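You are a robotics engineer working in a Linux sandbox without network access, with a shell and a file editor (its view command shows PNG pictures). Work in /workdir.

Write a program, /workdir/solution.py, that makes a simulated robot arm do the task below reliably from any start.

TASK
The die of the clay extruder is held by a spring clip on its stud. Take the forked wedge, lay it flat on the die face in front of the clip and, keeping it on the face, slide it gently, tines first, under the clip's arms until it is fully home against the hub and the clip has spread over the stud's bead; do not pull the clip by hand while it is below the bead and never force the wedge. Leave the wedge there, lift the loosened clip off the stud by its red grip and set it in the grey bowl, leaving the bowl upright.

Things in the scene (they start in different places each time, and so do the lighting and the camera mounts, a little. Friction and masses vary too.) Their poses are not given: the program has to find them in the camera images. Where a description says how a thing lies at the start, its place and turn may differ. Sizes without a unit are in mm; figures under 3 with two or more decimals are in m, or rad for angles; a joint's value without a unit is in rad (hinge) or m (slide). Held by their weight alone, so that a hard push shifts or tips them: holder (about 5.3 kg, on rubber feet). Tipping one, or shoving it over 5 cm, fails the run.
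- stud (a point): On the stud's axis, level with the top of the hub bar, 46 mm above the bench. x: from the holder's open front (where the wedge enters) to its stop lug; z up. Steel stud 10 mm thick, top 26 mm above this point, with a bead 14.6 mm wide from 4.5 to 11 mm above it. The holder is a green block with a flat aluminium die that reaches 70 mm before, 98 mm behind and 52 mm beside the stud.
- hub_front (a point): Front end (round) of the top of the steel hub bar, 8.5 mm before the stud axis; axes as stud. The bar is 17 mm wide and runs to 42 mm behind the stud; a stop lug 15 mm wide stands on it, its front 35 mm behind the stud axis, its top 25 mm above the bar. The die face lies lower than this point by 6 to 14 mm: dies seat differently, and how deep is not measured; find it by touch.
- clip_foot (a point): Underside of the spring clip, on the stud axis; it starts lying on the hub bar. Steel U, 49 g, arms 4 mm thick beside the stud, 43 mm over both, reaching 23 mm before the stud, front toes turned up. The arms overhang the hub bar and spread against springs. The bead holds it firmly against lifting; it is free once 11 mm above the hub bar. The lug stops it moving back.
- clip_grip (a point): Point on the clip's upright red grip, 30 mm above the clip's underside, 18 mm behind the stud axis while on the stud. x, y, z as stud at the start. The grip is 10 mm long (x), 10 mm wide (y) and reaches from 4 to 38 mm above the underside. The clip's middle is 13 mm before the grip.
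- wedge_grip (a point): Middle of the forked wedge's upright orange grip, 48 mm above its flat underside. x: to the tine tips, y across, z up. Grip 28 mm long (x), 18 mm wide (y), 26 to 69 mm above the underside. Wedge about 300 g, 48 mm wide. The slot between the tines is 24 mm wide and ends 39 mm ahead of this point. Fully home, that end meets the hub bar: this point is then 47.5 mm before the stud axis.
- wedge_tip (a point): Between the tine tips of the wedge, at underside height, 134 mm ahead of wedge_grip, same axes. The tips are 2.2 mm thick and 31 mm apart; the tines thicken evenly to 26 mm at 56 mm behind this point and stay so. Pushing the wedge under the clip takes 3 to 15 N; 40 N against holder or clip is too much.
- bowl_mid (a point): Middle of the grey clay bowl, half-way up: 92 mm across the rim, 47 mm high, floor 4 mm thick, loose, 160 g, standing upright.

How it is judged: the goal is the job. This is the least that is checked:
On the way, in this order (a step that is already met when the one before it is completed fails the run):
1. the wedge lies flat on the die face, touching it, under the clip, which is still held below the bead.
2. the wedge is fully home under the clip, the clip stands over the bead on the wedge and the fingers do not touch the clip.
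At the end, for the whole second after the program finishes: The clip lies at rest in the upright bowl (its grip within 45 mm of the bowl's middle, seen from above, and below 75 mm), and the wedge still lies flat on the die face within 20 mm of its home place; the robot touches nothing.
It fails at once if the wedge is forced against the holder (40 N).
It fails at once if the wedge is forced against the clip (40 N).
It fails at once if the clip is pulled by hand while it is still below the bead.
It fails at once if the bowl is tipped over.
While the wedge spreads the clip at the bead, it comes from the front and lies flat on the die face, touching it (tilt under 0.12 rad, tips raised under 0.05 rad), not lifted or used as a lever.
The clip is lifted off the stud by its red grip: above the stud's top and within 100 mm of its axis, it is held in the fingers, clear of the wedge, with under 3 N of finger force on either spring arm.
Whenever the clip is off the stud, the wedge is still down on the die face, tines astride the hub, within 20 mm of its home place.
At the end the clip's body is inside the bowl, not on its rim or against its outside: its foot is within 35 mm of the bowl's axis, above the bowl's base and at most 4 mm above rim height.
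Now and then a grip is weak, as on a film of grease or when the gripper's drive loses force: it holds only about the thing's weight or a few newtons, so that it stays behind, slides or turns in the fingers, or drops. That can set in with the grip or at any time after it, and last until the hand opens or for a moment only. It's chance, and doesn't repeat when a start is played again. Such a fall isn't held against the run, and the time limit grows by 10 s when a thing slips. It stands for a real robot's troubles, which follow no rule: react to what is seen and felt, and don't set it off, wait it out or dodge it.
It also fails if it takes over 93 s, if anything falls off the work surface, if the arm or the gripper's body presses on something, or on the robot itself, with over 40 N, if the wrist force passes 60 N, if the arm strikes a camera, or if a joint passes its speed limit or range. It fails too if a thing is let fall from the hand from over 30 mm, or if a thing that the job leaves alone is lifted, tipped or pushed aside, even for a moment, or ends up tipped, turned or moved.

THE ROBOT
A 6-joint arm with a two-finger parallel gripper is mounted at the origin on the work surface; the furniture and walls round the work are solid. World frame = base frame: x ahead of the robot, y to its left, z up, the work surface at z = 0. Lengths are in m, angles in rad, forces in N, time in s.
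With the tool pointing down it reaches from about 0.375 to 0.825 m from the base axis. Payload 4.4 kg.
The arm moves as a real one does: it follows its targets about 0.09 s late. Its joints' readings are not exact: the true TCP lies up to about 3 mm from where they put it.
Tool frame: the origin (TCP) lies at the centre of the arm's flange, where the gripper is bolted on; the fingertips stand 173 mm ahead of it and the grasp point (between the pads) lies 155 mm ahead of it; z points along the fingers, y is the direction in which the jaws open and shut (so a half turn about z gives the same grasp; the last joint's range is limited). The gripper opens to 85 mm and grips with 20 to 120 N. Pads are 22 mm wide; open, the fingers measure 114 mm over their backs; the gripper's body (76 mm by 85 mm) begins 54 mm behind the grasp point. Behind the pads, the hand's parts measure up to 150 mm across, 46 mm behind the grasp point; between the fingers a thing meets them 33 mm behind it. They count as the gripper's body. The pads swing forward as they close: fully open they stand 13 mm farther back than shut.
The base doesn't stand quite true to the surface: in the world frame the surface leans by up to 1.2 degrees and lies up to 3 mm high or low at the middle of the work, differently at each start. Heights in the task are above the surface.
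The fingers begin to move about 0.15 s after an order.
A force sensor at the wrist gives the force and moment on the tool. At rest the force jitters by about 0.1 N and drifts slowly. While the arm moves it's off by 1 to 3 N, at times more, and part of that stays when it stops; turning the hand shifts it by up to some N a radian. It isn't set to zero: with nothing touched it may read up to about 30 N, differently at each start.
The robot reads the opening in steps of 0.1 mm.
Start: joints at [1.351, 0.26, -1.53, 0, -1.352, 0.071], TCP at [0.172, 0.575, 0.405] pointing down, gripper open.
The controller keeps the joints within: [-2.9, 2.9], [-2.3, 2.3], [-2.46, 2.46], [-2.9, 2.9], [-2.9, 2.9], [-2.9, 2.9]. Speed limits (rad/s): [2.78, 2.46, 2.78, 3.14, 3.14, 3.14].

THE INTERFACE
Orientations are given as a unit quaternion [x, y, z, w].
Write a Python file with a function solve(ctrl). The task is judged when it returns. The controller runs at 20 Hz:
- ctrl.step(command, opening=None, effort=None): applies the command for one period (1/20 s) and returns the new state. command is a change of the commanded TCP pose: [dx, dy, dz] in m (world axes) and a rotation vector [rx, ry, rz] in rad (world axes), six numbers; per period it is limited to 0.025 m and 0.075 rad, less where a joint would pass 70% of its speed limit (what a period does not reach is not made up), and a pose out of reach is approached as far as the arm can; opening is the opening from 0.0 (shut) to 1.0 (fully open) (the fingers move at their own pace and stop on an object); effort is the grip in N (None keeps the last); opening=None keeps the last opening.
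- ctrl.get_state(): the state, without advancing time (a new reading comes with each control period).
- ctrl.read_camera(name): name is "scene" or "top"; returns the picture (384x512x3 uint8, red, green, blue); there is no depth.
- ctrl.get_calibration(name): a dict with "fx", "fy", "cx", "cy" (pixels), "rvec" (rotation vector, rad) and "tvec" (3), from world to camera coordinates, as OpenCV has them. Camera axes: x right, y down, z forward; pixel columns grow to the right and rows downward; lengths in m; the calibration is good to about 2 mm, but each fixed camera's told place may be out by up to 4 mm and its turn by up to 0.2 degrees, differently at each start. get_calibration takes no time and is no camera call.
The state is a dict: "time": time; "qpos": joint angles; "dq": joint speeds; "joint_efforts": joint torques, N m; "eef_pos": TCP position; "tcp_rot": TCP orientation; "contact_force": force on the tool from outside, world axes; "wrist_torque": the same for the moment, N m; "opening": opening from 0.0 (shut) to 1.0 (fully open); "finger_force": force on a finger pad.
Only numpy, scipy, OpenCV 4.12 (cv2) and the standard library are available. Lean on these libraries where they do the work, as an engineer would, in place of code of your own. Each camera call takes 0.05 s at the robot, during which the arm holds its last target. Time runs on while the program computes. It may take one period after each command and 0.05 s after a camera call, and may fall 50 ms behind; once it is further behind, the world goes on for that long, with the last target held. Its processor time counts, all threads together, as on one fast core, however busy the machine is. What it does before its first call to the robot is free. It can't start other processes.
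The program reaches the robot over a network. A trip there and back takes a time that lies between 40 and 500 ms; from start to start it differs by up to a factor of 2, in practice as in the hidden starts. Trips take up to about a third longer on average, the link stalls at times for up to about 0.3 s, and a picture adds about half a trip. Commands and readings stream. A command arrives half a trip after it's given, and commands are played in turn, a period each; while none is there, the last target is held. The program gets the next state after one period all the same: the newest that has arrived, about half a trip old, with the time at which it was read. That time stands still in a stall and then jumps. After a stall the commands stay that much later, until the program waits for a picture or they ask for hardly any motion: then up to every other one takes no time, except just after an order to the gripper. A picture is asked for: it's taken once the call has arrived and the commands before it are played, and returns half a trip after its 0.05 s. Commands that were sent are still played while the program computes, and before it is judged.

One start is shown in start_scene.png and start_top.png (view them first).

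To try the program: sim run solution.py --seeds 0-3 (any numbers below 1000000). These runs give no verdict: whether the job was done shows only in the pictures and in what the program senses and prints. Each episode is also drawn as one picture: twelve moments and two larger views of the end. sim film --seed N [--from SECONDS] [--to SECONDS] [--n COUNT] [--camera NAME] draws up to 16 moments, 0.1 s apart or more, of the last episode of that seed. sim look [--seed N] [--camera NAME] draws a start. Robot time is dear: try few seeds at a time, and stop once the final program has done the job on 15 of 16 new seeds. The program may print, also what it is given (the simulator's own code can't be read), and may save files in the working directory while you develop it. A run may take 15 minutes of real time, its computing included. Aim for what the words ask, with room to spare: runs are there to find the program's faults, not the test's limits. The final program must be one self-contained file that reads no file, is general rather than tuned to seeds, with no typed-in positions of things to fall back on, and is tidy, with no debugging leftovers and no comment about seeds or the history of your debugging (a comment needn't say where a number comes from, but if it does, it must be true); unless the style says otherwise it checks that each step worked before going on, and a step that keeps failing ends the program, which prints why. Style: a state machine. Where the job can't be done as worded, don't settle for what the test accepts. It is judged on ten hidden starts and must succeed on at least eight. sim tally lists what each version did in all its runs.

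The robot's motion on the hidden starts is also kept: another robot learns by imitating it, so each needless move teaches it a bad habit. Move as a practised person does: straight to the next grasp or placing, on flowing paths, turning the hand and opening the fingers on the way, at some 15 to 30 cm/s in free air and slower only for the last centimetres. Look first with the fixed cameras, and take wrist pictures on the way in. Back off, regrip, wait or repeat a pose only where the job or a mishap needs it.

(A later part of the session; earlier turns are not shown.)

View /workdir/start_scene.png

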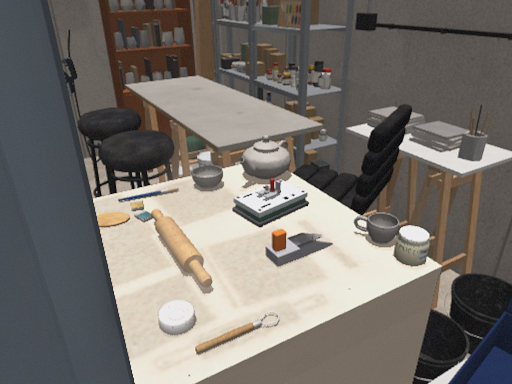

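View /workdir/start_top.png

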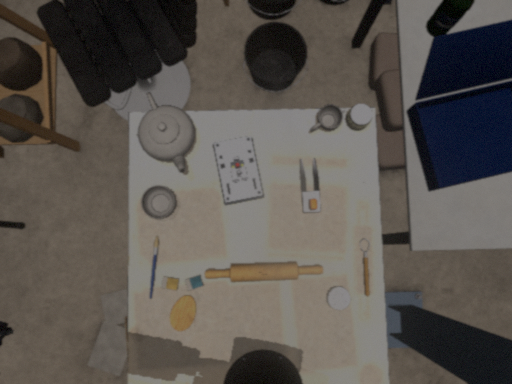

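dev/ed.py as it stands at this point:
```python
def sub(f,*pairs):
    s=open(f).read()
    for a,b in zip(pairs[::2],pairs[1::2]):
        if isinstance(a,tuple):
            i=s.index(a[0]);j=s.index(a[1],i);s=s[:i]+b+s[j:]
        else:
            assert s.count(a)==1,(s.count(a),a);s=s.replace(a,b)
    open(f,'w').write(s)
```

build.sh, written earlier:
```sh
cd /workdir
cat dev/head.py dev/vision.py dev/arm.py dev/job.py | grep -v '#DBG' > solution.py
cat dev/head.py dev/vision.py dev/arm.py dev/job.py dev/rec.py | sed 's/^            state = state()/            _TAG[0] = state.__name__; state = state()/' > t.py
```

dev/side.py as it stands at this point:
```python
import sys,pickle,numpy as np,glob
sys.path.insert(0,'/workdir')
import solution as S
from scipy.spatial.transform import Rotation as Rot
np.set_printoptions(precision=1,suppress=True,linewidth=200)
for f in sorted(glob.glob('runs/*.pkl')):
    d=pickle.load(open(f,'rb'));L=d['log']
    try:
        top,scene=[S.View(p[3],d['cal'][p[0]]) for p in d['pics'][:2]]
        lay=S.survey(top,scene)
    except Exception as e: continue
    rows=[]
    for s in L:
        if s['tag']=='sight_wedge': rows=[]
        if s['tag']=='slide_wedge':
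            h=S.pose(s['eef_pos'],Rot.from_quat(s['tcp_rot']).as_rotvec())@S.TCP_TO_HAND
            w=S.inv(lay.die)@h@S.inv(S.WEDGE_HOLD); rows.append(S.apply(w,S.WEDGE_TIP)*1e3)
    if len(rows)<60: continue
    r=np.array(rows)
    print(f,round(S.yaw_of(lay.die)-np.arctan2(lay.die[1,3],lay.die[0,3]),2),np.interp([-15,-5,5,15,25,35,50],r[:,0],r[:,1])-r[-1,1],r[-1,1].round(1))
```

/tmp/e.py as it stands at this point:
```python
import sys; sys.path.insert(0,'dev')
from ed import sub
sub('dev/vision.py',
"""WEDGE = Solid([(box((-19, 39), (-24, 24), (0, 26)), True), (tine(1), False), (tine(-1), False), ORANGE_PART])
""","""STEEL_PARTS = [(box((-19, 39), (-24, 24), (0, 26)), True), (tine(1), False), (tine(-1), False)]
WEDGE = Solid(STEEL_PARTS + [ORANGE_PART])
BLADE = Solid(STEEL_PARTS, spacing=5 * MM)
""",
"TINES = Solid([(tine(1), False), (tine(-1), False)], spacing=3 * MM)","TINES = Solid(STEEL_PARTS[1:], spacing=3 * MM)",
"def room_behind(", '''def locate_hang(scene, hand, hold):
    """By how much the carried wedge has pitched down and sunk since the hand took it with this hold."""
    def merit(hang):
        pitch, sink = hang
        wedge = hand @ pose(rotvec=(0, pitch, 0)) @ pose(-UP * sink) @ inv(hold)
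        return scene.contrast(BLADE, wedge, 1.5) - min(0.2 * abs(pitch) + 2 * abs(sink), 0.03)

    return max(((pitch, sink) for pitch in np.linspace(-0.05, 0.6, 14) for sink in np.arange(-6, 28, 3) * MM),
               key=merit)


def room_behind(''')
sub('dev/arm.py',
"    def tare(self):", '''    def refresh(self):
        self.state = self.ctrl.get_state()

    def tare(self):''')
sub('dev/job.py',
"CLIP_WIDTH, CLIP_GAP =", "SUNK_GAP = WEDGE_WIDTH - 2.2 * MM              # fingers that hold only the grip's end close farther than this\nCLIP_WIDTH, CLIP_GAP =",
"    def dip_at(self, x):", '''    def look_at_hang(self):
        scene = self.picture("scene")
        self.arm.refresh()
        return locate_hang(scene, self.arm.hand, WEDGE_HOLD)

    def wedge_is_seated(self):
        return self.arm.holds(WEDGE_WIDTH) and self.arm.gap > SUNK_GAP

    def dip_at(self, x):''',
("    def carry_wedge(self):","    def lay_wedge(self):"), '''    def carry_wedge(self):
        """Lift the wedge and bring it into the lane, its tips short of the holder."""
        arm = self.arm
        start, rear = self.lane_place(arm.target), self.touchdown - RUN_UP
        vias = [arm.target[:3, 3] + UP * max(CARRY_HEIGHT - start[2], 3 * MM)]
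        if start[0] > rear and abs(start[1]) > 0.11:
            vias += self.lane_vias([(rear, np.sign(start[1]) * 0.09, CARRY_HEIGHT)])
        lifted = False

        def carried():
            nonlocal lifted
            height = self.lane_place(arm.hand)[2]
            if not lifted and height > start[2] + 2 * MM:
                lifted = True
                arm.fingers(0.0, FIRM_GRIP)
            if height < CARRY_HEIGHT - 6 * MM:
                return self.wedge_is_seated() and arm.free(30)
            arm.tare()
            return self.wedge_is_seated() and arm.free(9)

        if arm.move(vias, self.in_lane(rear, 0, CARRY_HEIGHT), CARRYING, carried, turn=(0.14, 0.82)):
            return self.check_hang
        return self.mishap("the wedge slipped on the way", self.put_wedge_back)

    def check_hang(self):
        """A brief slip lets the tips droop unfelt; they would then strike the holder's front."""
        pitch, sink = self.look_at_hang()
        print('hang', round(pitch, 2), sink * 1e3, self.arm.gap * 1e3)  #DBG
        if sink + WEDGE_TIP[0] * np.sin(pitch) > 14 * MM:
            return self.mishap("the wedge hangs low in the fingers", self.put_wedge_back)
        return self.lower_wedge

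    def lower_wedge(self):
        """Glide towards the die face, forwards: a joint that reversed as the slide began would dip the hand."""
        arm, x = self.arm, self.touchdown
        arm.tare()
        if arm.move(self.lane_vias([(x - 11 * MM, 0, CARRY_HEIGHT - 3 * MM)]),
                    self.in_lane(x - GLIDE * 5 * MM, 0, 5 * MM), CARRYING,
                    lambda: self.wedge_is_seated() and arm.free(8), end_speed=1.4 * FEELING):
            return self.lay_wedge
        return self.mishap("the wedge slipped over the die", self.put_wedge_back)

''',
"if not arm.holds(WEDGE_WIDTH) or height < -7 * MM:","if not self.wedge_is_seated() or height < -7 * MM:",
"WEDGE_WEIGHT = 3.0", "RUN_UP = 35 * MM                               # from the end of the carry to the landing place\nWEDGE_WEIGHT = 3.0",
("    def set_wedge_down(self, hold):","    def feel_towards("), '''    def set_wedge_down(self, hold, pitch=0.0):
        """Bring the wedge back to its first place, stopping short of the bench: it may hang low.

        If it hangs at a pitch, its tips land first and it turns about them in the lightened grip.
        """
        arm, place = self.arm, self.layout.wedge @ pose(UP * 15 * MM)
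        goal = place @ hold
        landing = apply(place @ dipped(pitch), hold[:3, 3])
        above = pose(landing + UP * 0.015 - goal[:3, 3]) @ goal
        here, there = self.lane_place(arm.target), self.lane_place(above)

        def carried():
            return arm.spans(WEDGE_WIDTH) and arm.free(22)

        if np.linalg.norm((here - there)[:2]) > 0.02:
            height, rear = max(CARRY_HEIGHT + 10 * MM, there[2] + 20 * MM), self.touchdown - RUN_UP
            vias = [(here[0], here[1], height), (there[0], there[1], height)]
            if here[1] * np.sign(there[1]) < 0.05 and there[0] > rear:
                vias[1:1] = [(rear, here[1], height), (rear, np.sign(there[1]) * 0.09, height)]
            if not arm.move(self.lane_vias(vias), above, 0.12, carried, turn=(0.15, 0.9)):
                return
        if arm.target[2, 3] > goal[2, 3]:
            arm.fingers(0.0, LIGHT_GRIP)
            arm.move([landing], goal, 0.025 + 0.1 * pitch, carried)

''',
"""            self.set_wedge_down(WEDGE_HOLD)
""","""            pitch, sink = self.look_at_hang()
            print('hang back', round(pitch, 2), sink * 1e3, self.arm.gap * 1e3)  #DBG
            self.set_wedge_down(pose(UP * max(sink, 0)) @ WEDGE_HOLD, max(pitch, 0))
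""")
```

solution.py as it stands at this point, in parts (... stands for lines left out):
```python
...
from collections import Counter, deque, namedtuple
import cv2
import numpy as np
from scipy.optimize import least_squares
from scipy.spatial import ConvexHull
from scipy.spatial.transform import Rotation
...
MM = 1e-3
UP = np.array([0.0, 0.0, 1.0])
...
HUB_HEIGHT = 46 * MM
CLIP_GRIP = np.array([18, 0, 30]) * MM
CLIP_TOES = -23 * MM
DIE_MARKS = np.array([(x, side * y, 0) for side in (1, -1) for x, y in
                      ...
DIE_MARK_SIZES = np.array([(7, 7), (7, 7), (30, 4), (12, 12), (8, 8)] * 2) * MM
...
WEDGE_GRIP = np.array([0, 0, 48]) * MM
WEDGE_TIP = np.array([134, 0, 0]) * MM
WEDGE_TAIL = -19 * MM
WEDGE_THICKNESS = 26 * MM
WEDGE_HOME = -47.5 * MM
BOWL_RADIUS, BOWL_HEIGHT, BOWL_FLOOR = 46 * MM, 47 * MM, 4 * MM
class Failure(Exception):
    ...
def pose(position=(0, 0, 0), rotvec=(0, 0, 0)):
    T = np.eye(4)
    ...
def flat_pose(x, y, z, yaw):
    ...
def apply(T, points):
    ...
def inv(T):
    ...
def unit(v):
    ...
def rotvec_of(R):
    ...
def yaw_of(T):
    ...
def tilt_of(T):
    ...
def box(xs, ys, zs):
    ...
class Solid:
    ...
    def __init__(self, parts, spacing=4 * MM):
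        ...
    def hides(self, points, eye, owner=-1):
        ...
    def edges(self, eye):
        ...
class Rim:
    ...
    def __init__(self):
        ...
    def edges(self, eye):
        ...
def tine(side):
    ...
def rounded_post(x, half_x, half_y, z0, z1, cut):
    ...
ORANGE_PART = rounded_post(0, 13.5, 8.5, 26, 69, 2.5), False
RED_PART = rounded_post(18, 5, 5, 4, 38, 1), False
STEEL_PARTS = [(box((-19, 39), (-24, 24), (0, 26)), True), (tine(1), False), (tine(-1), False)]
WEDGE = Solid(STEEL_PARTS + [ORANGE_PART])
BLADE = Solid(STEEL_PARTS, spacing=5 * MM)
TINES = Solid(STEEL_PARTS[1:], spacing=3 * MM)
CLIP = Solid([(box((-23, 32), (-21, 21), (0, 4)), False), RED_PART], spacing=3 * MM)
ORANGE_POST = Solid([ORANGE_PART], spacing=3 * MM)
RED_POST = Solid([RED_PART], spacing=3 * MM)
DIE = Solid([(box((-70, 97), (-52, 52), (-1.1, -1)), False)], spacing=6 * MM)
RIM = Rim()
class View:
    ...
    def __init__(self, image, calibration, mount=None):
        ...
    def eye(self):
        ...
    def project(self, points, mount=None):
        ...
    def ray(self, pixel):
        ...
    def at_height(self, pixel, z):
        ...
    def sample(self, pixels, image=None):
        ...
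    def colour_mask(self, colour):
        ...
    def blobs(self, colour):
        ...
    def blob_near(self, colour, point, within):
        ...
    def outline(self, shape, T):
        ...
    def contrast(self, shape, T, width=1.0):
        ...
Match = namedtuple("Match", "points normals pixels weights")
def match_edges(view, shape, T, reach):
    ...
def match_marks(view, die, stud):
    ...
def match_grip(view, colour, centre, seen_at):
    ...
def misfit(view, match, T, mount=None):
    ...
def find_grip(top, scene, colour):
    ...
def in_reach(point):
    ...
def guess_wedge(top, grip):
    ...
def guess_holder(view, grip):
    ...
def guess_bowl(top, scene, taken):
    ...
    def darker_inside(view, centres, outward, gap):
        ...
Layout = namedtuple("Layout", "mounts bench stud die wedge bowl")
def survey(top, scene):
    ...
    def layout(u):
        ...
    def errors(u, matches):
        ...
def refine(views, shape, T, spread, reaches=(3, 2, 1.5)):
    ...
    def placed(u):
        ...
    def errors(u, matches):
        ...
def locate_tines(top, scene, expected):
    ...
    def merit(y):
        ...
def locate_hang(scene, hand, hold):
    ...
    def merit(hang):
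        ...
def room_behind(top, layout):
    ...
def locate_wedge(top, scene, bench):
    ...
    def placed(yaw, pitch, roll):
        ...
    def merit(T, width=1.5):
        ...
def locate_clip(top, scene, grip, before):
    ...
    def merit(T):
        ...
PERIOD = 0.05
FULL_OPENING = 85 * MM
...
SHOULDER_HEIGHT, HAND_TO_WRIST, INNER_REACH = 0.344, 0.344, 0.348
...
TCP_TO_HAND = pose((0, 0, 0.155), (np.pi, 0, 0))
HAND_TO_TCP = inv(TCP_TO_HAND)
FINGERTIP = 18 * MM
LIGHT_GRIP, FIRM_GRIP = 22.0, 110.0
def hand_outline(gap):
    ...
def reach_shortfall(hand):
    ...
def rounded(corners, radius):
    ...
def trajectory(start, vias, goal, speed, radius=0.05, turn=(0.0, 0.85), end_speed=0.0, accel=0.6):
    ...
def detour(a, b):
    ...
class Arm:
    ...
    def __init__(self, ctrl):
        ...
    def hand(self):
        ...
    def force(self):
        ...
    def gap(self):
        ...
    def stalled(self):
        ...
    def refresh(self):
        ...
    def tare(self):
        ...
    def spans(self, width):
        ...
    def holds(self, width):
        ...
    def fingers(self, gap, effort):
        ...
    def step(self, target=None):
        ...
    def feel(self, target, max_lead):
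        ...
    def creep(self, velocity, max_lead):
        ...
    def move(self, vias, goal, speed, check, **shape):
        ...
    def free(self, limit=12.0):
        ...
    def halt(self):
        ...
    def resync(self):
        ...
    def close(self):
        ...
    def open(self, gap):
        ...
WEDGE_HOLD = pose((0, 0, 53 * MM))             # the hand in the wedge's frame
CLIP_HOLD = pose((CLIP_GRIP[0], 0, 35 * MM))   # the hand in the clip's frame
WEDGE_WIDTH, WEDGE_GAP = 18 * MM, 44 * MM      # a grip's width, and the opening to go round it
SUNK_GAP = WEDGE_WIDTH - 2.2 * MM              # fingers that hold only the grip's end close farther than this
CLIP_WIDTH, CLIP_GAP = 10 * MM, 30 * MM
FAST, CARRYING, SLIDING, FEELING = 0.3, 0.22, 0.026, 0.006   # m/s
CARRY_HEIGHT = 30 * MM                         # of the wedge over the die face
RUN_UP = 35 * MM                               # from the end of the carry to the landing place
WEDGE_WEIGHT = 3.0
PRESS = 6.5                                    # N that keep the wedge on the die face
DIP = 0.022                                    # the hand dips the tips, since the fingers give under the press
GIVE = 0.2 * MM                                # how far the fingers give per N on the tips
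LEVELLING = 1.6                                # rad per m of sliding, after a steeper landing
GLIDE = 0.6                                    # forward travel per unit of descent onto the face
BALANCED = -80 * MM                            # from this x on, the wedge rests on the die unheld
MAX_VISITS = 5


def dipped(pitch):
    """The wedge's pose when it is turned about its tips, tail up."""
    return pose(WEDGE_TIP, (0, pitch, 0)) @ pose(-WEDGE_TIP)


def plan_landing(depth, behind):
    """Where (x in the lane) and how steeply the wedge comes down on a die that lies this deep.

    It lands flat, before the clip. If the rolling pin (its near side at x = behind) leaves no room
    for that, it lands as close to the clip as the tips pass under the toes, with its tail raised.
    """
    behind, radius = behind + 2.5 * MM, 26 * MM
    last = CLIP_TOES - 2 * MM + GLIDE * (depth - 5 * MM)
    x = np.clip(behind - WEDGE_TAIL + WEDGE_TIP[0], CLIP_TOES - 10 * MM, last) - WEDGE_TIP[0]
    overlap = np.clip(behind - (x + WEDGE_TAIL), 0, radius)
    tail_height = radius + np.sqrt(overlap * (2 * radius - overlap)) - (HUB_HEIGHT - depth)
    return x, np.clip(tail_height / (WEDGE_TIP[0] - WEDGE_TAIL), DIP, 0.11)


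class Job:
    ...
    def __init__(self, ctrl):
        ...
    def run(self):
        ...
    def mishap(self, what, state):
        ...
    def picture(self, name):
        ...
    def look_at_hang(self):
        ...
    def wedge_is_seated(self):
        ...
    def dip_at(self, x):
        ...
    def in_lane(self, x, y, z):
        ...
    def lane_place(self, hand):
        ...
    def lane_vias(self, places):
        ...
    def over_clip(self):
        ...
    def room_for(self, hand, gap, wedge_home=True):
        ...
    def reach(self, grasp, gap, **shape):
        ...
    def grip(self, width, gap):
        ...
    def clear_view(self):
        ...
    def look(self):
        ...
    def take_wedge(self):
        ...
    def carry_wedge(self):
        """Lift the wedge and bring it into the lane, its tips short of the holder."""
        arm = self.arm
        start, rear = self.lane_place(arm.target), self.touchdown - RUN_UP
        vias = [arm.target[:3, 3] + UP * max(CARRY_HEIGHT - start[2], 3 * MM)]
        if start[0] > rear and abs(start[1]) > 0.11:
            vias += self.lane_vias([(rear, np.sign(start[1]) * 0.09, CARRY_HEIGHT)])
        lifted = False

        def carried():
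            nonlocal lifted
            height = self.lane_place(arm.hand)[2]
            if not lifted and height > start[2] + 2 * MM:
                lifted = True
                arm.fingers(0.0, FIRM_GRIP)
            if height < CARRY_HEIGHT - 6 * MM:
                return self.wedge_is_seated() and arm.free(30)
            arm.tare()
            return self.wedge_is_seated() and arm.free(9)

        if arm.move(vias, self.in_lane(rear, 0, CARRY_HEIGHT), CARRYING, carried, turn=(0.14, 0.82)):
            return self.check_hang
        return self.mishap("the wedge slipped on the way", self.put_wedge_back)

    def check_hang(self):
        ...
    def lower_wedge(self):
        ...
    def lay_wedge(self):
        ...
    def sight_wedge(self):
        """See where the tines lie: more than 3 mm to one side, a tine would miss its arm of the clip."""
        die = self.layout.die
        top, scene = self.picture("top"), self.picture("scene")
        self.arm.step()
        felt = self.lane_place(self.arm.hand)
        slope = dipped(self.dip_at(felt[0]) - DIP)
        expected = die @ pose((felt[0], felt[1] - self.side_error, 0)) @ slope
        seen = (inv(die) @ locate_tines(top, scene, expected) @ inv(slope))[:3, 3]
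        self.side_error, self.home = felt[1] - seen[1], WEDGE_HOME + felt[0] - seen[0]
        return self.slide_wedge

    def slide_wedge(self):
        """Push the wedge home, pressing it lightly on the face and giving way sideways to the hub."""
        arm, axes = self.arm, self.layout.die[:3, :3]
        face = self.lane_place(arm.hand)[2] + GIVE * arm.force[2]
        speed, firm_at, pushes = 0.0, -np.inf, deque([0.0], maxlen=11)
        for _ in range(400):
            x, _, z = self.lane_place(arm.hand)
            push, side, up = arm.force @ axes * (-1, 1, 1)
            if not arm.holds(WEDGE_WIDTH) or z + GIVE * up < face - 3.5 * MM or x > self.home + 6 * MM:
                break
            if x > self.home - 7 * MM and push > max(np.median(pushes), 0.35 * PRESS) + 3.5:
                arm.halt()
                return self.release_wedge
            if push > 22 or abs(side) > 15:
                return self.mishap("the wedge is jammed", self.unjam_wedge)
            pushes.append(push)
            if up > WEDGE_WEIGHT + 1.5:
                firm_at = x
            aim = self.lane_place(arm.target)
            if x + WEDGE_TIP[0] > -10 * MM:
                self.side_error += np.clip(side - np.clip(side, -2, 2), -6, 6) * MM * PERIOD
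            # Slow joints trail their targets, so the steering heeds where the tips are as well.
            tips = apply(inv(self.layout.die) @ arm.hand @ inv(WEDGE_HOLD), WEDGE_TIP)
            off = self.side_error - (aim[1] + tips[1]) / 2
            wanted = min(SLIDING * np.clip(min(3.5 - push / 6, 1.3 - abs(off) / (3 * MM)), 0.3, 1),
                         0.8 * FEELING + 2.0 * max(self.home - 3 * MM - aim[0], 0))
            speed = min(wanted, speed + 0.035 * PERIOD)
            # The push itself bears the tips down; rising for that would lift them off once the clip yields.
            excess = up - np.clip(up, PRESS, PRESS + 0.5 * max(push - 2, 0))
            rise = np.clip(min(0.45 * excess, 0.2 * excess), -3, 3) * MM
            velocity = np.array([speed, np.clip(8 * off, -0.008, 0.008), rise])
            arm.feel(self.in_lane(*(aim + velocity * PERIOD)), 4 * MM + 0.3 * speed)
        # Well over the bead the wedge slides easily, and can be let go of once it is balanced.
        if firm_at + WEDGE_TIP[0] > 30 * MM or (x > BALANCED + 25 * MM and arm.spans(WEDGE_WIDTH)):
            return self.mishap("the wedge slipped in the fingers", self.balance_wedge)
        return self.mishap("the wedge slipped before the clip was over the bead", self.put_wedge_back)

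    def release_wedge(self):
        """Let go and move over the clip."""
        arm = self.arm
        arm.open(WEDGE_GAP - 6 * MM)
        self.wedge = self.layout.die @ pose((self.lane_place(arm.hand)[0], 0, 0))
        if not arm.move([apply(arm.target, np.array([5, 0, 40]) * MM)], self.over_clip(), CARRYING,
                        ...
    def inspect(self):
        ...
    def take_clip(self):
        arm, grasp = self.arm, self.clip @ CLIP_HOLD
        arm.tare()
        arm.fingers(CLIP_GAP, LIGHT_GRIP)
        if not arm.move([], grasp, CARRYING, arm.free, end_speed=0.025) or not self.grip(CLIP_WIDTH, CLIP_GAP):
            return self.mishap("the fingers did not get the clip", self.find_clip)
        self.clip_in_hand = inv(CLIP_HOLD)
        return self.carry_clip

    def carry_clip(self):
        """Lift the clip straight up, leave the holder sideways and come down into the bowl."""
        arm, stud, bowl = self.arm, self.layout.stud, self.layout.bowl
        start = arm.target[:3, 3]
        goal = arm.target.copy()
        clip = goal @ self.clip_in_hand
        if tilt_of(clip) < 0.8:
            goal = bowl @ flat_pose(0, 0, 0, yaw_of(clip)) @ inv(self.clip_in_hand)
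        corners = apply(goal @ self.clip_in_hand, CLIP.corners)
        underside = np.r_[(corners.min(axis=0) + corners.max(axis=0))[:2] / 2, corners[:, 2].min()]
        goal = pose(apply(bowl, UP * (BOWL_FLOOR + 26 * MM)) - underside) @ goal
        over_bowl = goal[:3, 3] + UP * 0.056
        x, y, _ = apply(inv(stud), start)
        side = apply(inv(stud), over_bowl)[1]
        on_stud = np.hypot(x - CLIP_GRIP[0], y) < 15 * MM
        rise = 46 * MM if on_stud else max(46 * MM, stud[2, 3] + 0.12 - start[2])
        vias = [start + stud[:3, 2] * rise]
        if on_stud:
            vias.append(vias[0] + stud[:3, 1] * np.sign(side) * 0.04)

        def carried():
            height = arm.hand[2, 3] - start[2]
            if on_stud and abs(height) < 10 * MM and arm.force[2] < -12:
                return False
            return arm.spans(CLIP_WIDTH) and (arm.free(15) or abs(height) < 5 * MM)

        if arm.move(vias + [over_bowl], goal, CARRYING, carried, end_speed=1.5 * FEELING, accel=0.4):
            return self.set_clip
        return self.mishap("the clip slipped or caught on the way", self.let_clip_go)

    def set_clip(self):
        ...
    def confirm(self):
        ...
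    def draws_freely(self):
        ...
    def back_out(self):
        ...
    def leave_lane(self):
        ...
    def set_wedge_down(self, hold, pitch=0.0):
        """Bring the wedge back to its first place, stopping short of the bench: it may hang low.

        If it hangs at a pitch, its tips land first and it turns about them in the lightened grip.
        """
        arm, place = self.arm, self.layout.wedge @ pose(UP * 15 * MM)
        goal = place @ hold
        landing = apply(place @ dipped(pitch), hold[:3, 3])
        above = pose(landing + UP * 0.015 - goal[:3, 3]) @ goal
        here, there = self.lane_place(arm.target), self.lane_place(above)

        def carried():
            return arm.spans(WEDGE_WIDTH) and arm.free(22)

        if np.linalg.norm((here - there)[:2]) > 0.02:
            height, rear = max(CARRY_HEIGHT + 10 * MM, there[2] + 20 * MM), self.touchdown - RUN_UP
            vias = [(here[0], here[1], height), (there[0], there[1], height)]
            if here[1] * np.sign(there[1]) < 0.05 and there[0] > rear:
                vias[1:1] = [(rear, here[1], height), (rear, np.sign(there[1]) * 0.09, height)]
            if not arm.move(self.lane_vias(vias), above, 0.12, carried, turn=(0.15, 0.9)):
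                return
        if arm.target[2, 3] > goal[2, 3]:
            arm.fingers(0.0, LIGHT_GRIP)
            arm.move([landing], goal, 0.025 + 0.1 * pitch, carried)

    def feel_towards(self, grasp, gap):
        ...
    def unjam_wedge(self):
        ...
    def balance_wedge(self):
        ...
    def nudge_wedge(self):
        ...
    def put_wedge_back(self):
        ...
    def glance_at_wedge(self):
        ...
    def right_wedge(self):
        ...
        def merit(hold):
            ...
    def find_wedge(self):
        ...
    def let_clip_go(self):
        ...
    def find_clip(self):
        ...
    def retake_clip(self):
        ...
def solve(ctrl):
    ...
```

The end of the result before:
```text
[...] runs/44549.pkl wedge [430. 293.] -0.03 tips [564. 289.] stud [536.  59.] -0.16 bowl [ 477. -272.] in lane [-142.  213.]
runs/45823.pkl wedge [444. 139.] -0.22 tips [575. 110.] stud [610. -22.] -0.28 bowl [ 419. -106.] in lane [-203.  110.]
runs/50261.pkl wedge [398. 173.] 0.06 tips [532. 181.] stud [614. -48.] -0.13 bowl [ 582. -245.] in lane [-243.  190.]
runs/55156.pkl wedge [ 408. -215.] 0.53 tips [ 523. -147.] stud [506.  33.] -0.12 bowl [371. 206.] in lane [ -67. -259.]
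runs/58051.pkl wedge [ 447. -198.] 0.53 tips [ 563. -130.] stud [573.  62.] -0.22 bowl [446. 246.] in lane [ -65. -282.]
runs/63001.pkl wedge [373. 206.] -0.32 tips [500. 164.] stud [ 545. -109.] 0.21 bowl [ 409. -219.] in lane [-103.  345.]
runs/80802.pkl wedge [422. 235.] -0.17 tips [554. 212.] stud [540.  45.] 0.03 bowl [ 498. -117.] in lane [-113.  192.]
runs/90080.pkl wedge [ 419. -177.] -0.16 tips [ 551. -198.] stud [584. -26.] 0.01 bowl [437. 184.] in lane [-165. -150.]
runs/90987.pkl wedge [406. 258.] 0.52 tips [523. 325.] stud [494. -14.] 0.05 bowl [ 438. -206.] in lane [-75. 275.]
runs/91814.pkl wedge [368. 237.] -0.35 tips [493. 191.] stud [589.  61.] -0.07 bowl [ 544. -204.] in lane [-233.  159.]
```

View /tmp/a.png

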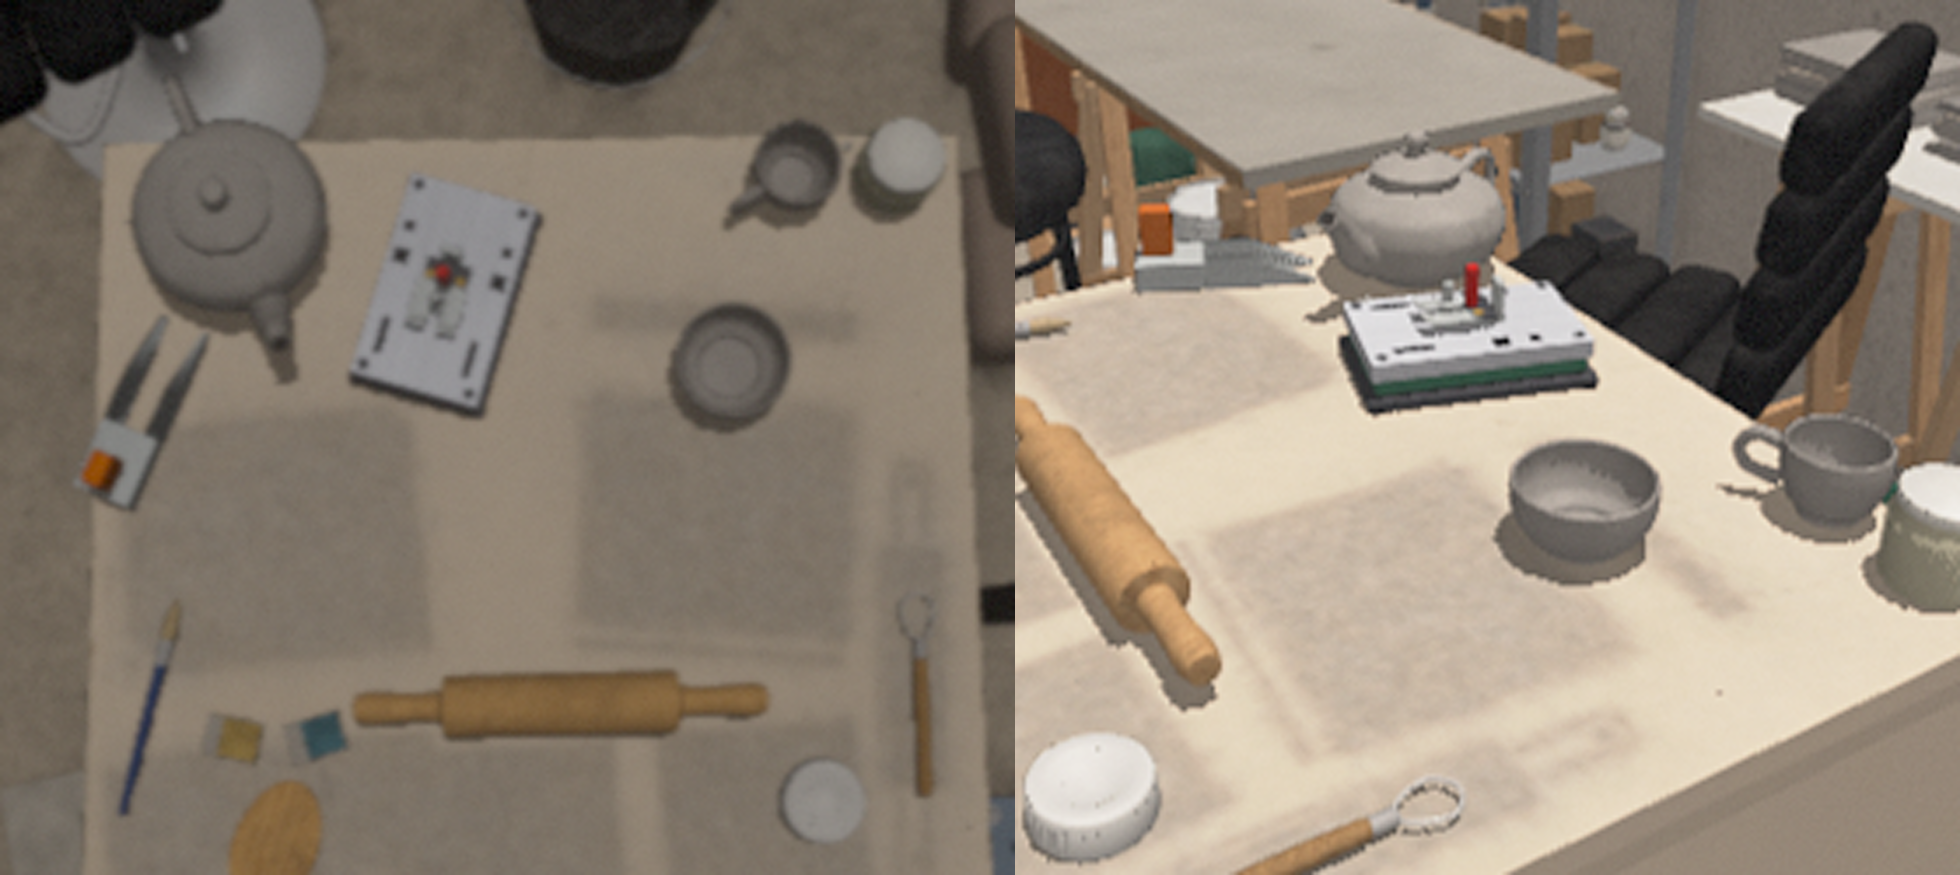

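```bash
cd /workdir && python3 - <<'E'
import pickle,numpy as np,glob
np.set_printoptions(precision=1,suppress=True,linewidth=200)
for f in sorted(glob.glob('runs/*.pkl')):
    L=pickle.load(open(f,'rb'))['log']
    out=[]
    for i in range(1,len(L)):
        if L[i]['tag']=='carry_clip' and L[i-1]['tag']!='carry_clip':
            z=np.median([s['contact_force'] for s in L[i-12:i-5]],axis=0);F=np.array([s['contact_force']-z for s in L[i-3:i+18]])
            out.append(('clip',F.min(0),F.max(0)))
        if L[i]['tag']=='release_wedge' and L[i-1]['tag']=='slide_wedge':
            z=np.median([s['contact_force'] for s in L[i+10:i+16]],axis=0);F=np.array([s['contact_force']-z for s in L[i-3:i+8]])
            out.append(('home',F[np.linalg.norm(F,axis=1).argmax()]))
    print(f,out)
E
cat > /tmp/e.py <<'E'
import sys; sys.path.insert(0,'dev')
from ed import sub
sub('dev/job.py',
"RUN_UP = 35", "SWING_RANGE = 0.58                             # the tips move sideways only within this distance of the base\nRUN_UP = 35",
"def plan_landing(", '''def drawn_back(wedge):
    """The shift along its length that draws a far-lying wedge out from among whatever stands beside it."""
    return -wedge[:3, 0] * max(np.hypot(*apply(wedge, WEDGE_TIP)[:2]) - SWING_RANGE, 0)


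def plan_landing(''',
"""        vias = [arm.target[:3, 3] + UP * max(CARRY_HEIGHT - start[2], 3 * MM)]
        if start[0] > rear and abs(start[1]) > 0.11:
            vias += self.lane_vias([(rear, np.sign(start[1]) * 0.09, CARRY_HEIGHT)])
""","""        drawn = pose(drawn_back(arm.target @ inv(WEDGE_HOLD))) @ arm.target
        x, y, z = self.lane_place(drawn)
        vias = [drawn[:3, 3] + UP * max(CARRY_HEIGHT - z, 3 * MM)]
        if x > rear and abs(y) > 0.11:
            vias += self.lane_vias([(rear, np.sign(y) * 0.09, CARRY_HEIGHT)])
""",
"start, rear = self.lane_place(arm.target), self.touchdown - RUN_UP","ground, rear = self.lane_place(arm.target)[2], self.touchdown - RUN_UP",
"height > start[2] + 2 * MM","height > ground + 2 * MM",
"""        here, there = self.lane_place(arm.target), self.lane_place(above)
""","""        here, there = self.lane_place(arm.target), self.lane_place(pose(drawn_back(place)) @ above)
""",
"if np.linalg.norm((here - there)[:2]) > 0.02:","if np.linalg.norm((arm.target - above)[:2, 3]) > 0.02:",
"0.35 * PRESS) + 3.5:","0.35 * PRESS) + 3:",
"0.8 * FEELING + 2.0 * max(self.home - 3 * MM","0.6 * FEELING + 2.2 * max(self.home - 2.5 * MM",
"""return self.mishap("the wedge slipped on the way", self.put_wedge_back)""",
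"""return self.mishap(f"the wedge {'met something' if self.wedge_is_seated() else 'slipped'} on the way",
                           self.put_wedge_back)""",
"""return self.mishap("the clip slipped or caught on the way", self.let_clip_go)""",
"""return self.mishap(f"the clip {'caught' if arm.spans(CLIP_WIDTH) else 'slipped'} on the way", self.let_clip_go)""")
E
python3 /tmp/e.py && sh dev/build.sh; awk 'length>120{print FILENAME": "FNR}' solution.py;  sim run t.py --seeds 209,207 2>&1 | tail -40
```

```text
runs/04669.pkl [('home', array([-11.7,   4.7,  11.9])), ('clip', array([-0.3, -0.2, -2.8]), array([3.3, 7.9, 4.1]))]
runs/07469.pkl [('home', array([-9.4,  2.7,  9.5])), ('clip', array([-0.6, -1.3, -2.3]), array([2.3, 5.4, 2.1]))]
runs/08561.pkl [('home', array([-9.9,  0.1,  7.9])), ('clip', array([-1.2, -4.7, -1.9]), array([1.4, 0.1, 4.2]))]
runs/11900.pkl [('home', array([-12.7,  -2.3,  12.6])), ('clip', array([-0.4, -1.7, -1.7]), array([1.1, 1.1, 6.3]))]
runs/13299.pkl [('home', array([-14. ,   5.4,  12.3])), ('clip', array([-1.4, -2.3, -1.6]), array([1.1, 1.9, 3.2]))]
runs/13327.pkl [('home', array([-8.5, -0.7,  8.4])), ('clip', array([-0.5, -4.5, -2. ]), array([1.3, 1. , 4.4]))]
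runs/29759.pkl [('home', array([-14.3,   5.3,  13.4])), ('clip', array([-1.5, -1.4, -2.1]), array([2.1, 5.2, 4.3]))]
runs/35546.pkl [('home', array([-21.3,  -3.6,  23.3])), ('clip', array([-9.5, -2.5, -2.7]), array([ 0.8, -0.1,  1. ]))]
runs/35949.pkl []
runs/39965.pkl []
runs/42875.pkl [('home', array([-11.6,   5. ,  11.9])), ('clip', array([-1.1, -0.8, -2.7]), array([2. , 7.7, 3.6]))]
runs/44549.pkl [('home', array([-11.8,   3.6,  10.8])), ('clip', array([-0.6, -4.8, -2.4]), array([1.1, 1.6, 5.6]))]
runs/45823.pkl [('home', array([-9.8,  4.4, 10.3])), ('clip', array([-0.4, -1.1, -1.6]), array([1.5, 2.3, 3.2])), ('clip', array([-0.4, -1.2, -2.3]), array([3. , 9.4, 4.7]))]
runs/50261.pkl [('clip', array([-0.1, -1. , -1.8]), array([2. , 4.1, 4.3]))]
runs/55156.pkl [('home', array([-8.6,  1.8,  8.6])), ('clip', array([-1.5, -2.5, -1.4]), array([1.2, 2.1, 5. ]))]
runs/58051.pkl [('home', array([-13. ,   4.2,  12. ])), ('clip', array([-0.8, -1.5, -2.7]), array([1.6, 5.2, 4. ]))]
runs/63001.pkl [('home', array([-9.5, -3.3, 10.1])), ('clip', array([-1.1, -6.5, -2.7]), array([2.8, 0.9, 3.9]))]
runs/80802.pkl [('home', array([-15.5,   0.8,  14.6])), ('clip', array([-1.3, -0. , -2.3]), array([0.9, 5.5, 4.9]))]
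runs/90080.pkl [('home', array([-12.2,   0.5,  12.2])), ('clip', array([-0.9, -2.1, -1.9]), array([1.3, 0. , 4.7]))]
runs/90987.pkl [('home', array([-18.9,  -0.6,  17.2])), ('clip', array([-0.5, -0.8, -2.6]), array([1.9, 4.7, 5.6]))]
runs/91814.pkl [('home', array([-10.8,   1.8,  10.1])), ('clip', array([-0.6, -0.5, -2.5]), array([0.7, 5.6, 4. ])), ('clip', array([-1.1, -1.1, -1.9]), array([ 0.5,  1.7, 13.2]))]
seed 209: ran (24.44 s, 0.44 s of it while the program computed)
  peaks (forces smoothed over 0.04 s; joint_speed as a share of its limit): {'wrist_N': 15.24, 'joint_speed': 0.23}
  printed:
    key 39965
    hang 0.0 0.0 16.512295081967213
    touch [-166.35    0.17    0.44] -33.0 0.022
    sight [-165.68    0.3    -0.46] [-165.31   -1.61    0.  ]
    home [-48.26   1.92  -0.91]
    seen -47.89464827764844 -2.8675665183700016
    clip 0.8751503369567315 -2.4815355436677287
    set -0.7960583120207032 [-0.46  0.28  1.89]
    done: the clip is in the bowl
seed 207: ran (22.93 s, 0.44 s of it while the program computed)
  peaks (forces smoothed over 0.04 s; joint_speed as a share of its limit): {'wrist_N': 20.66, 'joint_speed': 0.27}
  printed:
    key 90987
    hang 0.0 -3.0 16.512295081967213
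    touch [-158.64   -0.04    0.7 ] -22.461277983735783 0.09796901512226722
    sight [-156.65   -0.04    0.93] [-153.4     0.2    -0.25]
    home [-48.37   0.4   -0.68]
    seen -47.83406550631886 0.02070275493559759
    clip 0.049324741521528104 -1.1679793633233433
    set 0.3802585434512229 [0.02 0.15 1.51]
    done: the clip is in the bowl
seed 207 drawn, picture: /workdir/pics/film_79_207.png
seed 209 drawn, picture: /workdir/pics/film_79_209.png
2 run
```

```bash
cd /workdir && cat > dev/lead.py <<'E'
import pickle,numpy as np,glob,sys
from scipy.spatial.transform import Rotation as Rot
np.set_printoptions(precision=1,suppress=True,linewidth=220)
for f in sorted(glob.glob('runs/*.pkl')):
    if sys.argv[1:] and f[5:10] not in sys.argv: continue
    L=pickle.load(open(f,'rb'))['log']
    g=lambda k:np.array([s[k] for s in L]);R0=Rot.from_quat(g('tcp_rot'));P=g('eef_pos')
    RC=[];r=R0[0]
    for c in g('cmd'):r=Rot.from_rotvec(c[3:])*r;RC.append(r.as_quat())
    RC=Rot.from_quat(RC);C=P[0]+g('sum')+RC.apply([0,0,.155]);H=P+R0.apply([0,0,.155])
    E=np.einsum('ni,ni->n',R0.as_matrix()[:,:,0],C-H)*1e3
    for i in range(1,len(L)):
        if L[i]['tag']=='release_wedge' and L[i-1]['tag']=='slide_wedge':
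            z=np.median([s['contact_force'] for s in L[i+10:i+16]],axis=0)
            print(f[5:10],E[i-30:i-1:2],'v',(np.linalg.norm(g('cmd')[i-30:i-1:4,:3],axis=1)*2e4).round(0),'F',max(np.linalg.norm(s['contact_force']-z) for s in L[i-3:i+8]).round())
E
python3 dev/lead.py
```

```text
04669 [3.4 2.7 2.1 1.8 1.4 1.1 1.  0.9 0.9 0.9 0.9 0.9 0.9 1.1 1.3] v [14.  9.  6.  5.  5.  5.  5.  5.] F 17.0
07469 [1.7 1.5 1.1 0.9 0.7 0.5 0.4 0.4 0.4 0.4 0.4 0.4 0.4 0.4 0.7] v [14.  9.  6.  5.  5.  5.  5.  5.] F 14.0
08561 [2.7 2.1 1.6 1.4 1.  0.9 0.8 0.8 0.8 0.8 0.7 0.8 0.9 1.4 0.9] v [12.  8.  5.  5.  5.  5.  5.  0.] F 13.0
11900 [5.3 4.9 4.8 3.9 3.5 2.7 2.3 2.4 1.4 1.1 0.9 0.8 0.8 0.9 1.3] v [26. 24. 16. 10.  7.  5.  5.  5.] F 18.0
13299 [4.1 3.1 2.4 1.9 1.6 1.2 1.  0.8 0.8 1.3 0.4 0.5 0.8 1.  1.3] v [16. 10.  7.  5.  5.  0.  5.  5.] F 19.0
13327 [3.4 3.4 3.4 3.  2.3 1.8 1.5 1.2 0.9 0.7 0.5 0.5 0.5 0.6 0.9] v [26. 25. 16. 11.  7.  5.  5.  5.] F 12.0
29759 [2.9 2.3 1.9 1.5 1.3 1.6 1.8 0.5 0.9 1.2 1.1 0.9 1.1 1.2 1.5] v [12.  8.  5.  0.  5.  5.  5.  5.] F 20.0
35546 [3.5 2.1 1.2 0.7 0.6 0.6 1.  1.2 1.2 1.6 1.  1.  0.9 1.  1.5] v [16.  8.  7.  7.  7.  7.  7.  7.] F 32.0
39965 [2.5 2.6 3.5 1.3 1.8 1.4 1.  0.7 0.6 0.7 0.7 0.7 0.7 0.7 1. ] v [13.  8.  6.  4.  4.  4.  4.  4.] F 15.0
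42875 [3.5 2.8 2.2 1.7 2.2 1.1 0.9 0.8 0.8 0.7 0.8 0.7 0.8 0.7 1.1] v [16. 11.  7.  5.  5.  5.  5.  5.] F 17.0
44549 [4.  3.2 2.5 2.1 1.6 1.3 1.1 0.9 0.7 0.7 0.5 0.5 0.5 0.6 1. ] v [21. 14.  9.  6.  5.  5.  5.  5.] F 16.0
45823 [3.  2.5 1.8 1.6 1.2 1.  0.8 0.6 0.4 0.4 0.4 0.4 0.4 0.4 0.8] v [20. 13.  9.  6.  5.  5.  5.  5.] F 15.0
55156 [5.3 4.9 4.4 3.4 2.3 1.7 1.3 0.9 0.8 0.3 0.1 0.1 0.1 0.1 0.2] v [26. 19. 13.  8.  5.  5.  5.  5.] F 12.0
58051 [2.5 2.  1.6 1.3 1.1 0.8 0.7 0.6 0.6 0.6 1.  0.7 1.  1.1 1.2] v [16. 10.  7.  5.  5.  5.  5.  5.] F 18.0
63001 [2.6 2.  1.6 1.2 1.  0.8 0.7 0.4 0.4 0.4 0.4 0.4 0.3 0.4 0.7] v [19. 13.  8.  6.  5.  5.  5.  5.] F 14.0
80802 [5.5 4.5 3.5 2.7 2.1 1.5 1.2 1.1 1.2 1.2 1.2 1.2 1.2 1.3 1.7] v [15. 10.  7.  5.  5.  5.  5.  5.] F 21.0
90080 [5.7 5.7 5.4 4.3 3.5 2.8 2.2 1.9 1.5 1.2 0.9 0.9 0.9 0.9 1.3] v [26. 21. 14.  9.  6.  5.  5.  5.] F 17.0
90987 [0.4 0.3 0.3 0.4 0.4 0.4 0.4 0.4 0.4 0.3 0.2 0.3 0.2 0.1 0.3] v [5. 4. 4. 4. 4. 5. 4. 4.] F 21.0
91814 [3.1 2.3 1.7 1.4 1.1 0.9 0.8 0.7 0.7 0.7 0.7 0.7 0.7 0.7 1.1] v [15. 10.  6.  5.  5.  5.  5.  5.] F 15.0
```

```bash
cd /workdir && sed -n '/^WEDGE_HOLD/,/^def plan_landing/p;/def carry_wedge/,/def lay_wedge/p;/def set_wedge_down/,/def feel_towards/p' solution.py; sim run solution.py --seeds 300-305 2>&1 | tail -50
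```

```text
WEDGE_HOLD = pose((0, 0, 53 * MM))             # the hand in the wedge's frame
CLIP_HOLD = pose((CLIP_GRIP[0], 0, 35 * MM))   # the hand in the clip's frame
WEDGE_WIDTH, WEDGE_GAP = 18 * MM, 44 * MM      # a grip's width, and the opening to go round it
SUNK_GAP = WEDGE_WIDTH - 2.2 * MM              # fingers that hold only the grip's end close farther than this
CLIP_WIDTH, CLIP_GAP = 10 * MM, 30 * MM
FAST, CARRYING, SLIDING, FEELING = 0.3, 0.22, 0.026, 0.006   # m/s
CARRY_HEIGHT = 30 * MM                         # of the wedge over the die face
SWING_RANGE = 0.58                             # the tips move sideways only within this distance of the base
RUN_UP = 35 * MM                               # from the end of the carry to the landing place
WEDGE_WEIGHT = 3.0
PRESS = 6.5                                    # N that keep the wedge on the die face
DIP = 0.022                                    # the hand dips the tips, since the fingers give under the press
GIVE = 0.2 * MM                                # how far the fingers give per N on the tips
LEVELLING = 1.6                                # rad per m of sliding, after a steeper landing
GLIDE = 0.6                                    # forward travel per unit of descent onto the face
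BALANCED = -80 * MM                            # from this x on, the wedge rests on the die unheld
MAX_VISITS = 5


def dipped(pitch):
    """The wedge's pose when it is turned about its tips, tail up."""
    return pose(WEDGE_TIP, (0, pitch, 0)) @ pose(-WEDGE_TIP)


def drawn_back(wedge):
    """The shift along its length that draws a far-lying wedge out from among whatever stands beside it."""
    return -wedge[:3, 0] * max(np.hypot(*apply(wedge, WEDGE_TIP)[:2]) - SWING_RANGE, 0)


def plan_landing(depth, behind):
    def carry_wedge(self):
        """Lift the wedge and bring it into the lane, its tips short of the holder."""
        arm = self.arm
        ground, rear = self.lane_place(arm.target)[2], self.touchdown - RUN_UP
        drawn = pose(drawn_back(arm.target @ inv(WEDGE_HOLD))) @ arm.target
        x, y, z = self.lane_place(drawn)
        vias = [drawn[:3, 3] + UP * max(CARRY_HEIGHT - z, 3 * MM)]
        if x > rear and abs(y) > 0.11:
            vias += self.lane_vias([(rear, np.sign(y) * 0.09, CARRY_HEIGHT)])
        lifted = False

        def carried():
            nonlocal lifted
            height = self.lane_place(arm.hand)[2]
            if not lifted and height > ground + 2 * MM:
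                lifted = True
                arm.fingers(0.0, FIRM_GRIP)
            if height < CARRY_HEIGHT - 6 * MM:
                return self.wedge_is_seated() and arm.free(30)
            arm.tare()
            return self.wedge_is_seated() and arm.free(9)

        if arm.move(vias, self.in_lane(rear, 0, CARRY_HEIGHT), CARRYING, carried, turn=(0.14, 0.82)):
            return self.check_hang
        return self.mishap(f"the wedge {'met something' if self.wedge_is_seated() else 'slipped'} on the way",
                           self.put_wedge_back)

    def check_hang(self):
        """A brief slip lets the tips droop unfelt; they would then strike the holder's front."""
        pitch, sink = self.look_at_hang()
        if sink + WEDGE_TIP[0] * np.sin(pitch) > 14 * MM:
            return self.mishap("the wedge hangs low in the fingers", self.put_wedge_back)
        return self.lower_wedge

    def lower_wedge(self):
        """Glide towards the die face, forwards: a joint that reversed as the slide began would dip the hand."""
        arm, x = self.arm, self.touchdown
        arm.tare()
        if arm.move(self.lane_vias([(x - 11 * MM, 0, CARRY_HEIGHT - 3 * MM)]),
                    self.in_lane(x - GLIDE * 5 * MM, 0, 5 * MM), CARRYING,
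                    lambda: self.wedge_is_seated() and arm.free(8), end_speed=1.4 * FEELING):
            return self.lay_wedge
        return self.mishap("the wedge slipped over the die", self.put_wedge_back)

    def lay_wedge(self):
    def set_wedge_down(self, hold, pitch=0.0):
        """Bring the wedge back to its first place, stopping short of the bench: it may hang low.

        If it hangs at a pitch, its tips land first and it turns about them in the lightened grip.
        """
        arm, place = self.arm, self.layout.wedge @ pose(UP * 15 * MM)
        goal = place @ hold
        landing = apply(place @ dipped(pitch), hold[:3, 3])
        above = pose(landing + UP * 0.015 - goal[:3, 3]) @ goal
        here, there = self.lane_place(arm.target), self.lane_place(pose(drawn_back(place)) @ above)

        def carried():
            return arm.spans(WEDGE_WIDTH) and arm.free(22)

        if np.linalg.norm((arm.target - above)[:2, 3]) > 0.02:
            height, rear = max(CARRY_HEIGHT + 10 * MM, there[2] + 20 * MM), self.touchdown - RUN_UP
            vias = [(here[0], here[1], height), (there[0], there[1], height)]
            if here[1] * np.sign(there[1]) < 0.05 and there[0] > rear:
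                vias[1:1] = [(rear, here[1], height), (rear, np.sign(there[1]) * 0.09, height)]
            if not arm.move(self.lane_vias(vias), above, 0.12, carried, turn=(0.15, 0.9)):
                return
        if arm.target[2, 3] > goal[2, 3]:
            arm.fingers(0.0, LIGHT_GRIP)
            arm.move([landing], goal, 0.025 + 0.1 * pitch, carried)

    def feel_towards(self, grasp, gap):
seed 300: ran (23.77 s, 0.5 s of it while the program computed)
  peaks (forces smoothed over 0.04 s; joint_speed as a share of its limit): {'wrist_N': 14.15, 'joint_speed': 0.26}
  printed:
    0.0 s: the clip's or the wedge's grip is not to be seen
    0.0 s: the clip's or the wedge's grip is not to be seen
    0.0 s: the clip's or the wedge's grip is not to be seen
    0.0 s: the clip's or the wedge's grip is not to be seen
    done: the clip is in the bowl
seed 301: ran (24.84 s, 0.44 s of it while the program computed)
  peaks (forces smoothed over 0.04 s; joint_speed as a share of its limit): {'wrist_N': 13.17, 'joint_speed': 0.27}
  printed:
    done: the clip is in the bowl
seed 302: ran (23.52 s, 0.46 s of it while the program computed)
  peaks (forces smoothed over 0.04 s; joint_speed as a share of its limit): {'wrist_N': 16.02, 'joint_speed': 0.33}
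  printed:
    done: the clip is in the bowl
seed 303: ran (23.01 s, 0.48 s of it while the program computed)
  peaks (forces smoothed over 0.04 s; joint_speed as a share of its limit): {'wrist_N': 13.1, 'joint_speed': 0.24}
  printed:
    done: the clip is in the bowl
seed 304: ran (24.37 s, 0.44 s of it while the program computed)
  peaks (forces smoothed over 0.04 s; joint_speed as a share of its limit): {'wrist_N': 16.08, 'joint_speed': 0.27}
  printed:
    done: the clip is in the bowl
seed 305: ran (22.91 s, 0.42 s of it while the program computed)
  peaks (forces smoothed over 0.04 s; joint_speed as a share of its limit): {'wrist_N': 17.78, 'joint_speed': 0.24}
  printed:
    done: the clip is in the bowl
seed 300 drawn, picture: /workdir/pics/film_85_300.png
seed 301 drawn, picture: /workdir/pics/film_85_301.png
seed 302 drawn, picture: /workdir/pics/film_85_302.png
seed 303 drawn, picture: /workdir/pics/film_85_303.png
seed 304 drawn, picture: /workdir/pics/film_85_304.png
seed 305 drawn, picture: /workdir/pics/film_85_305.png
6 run
```

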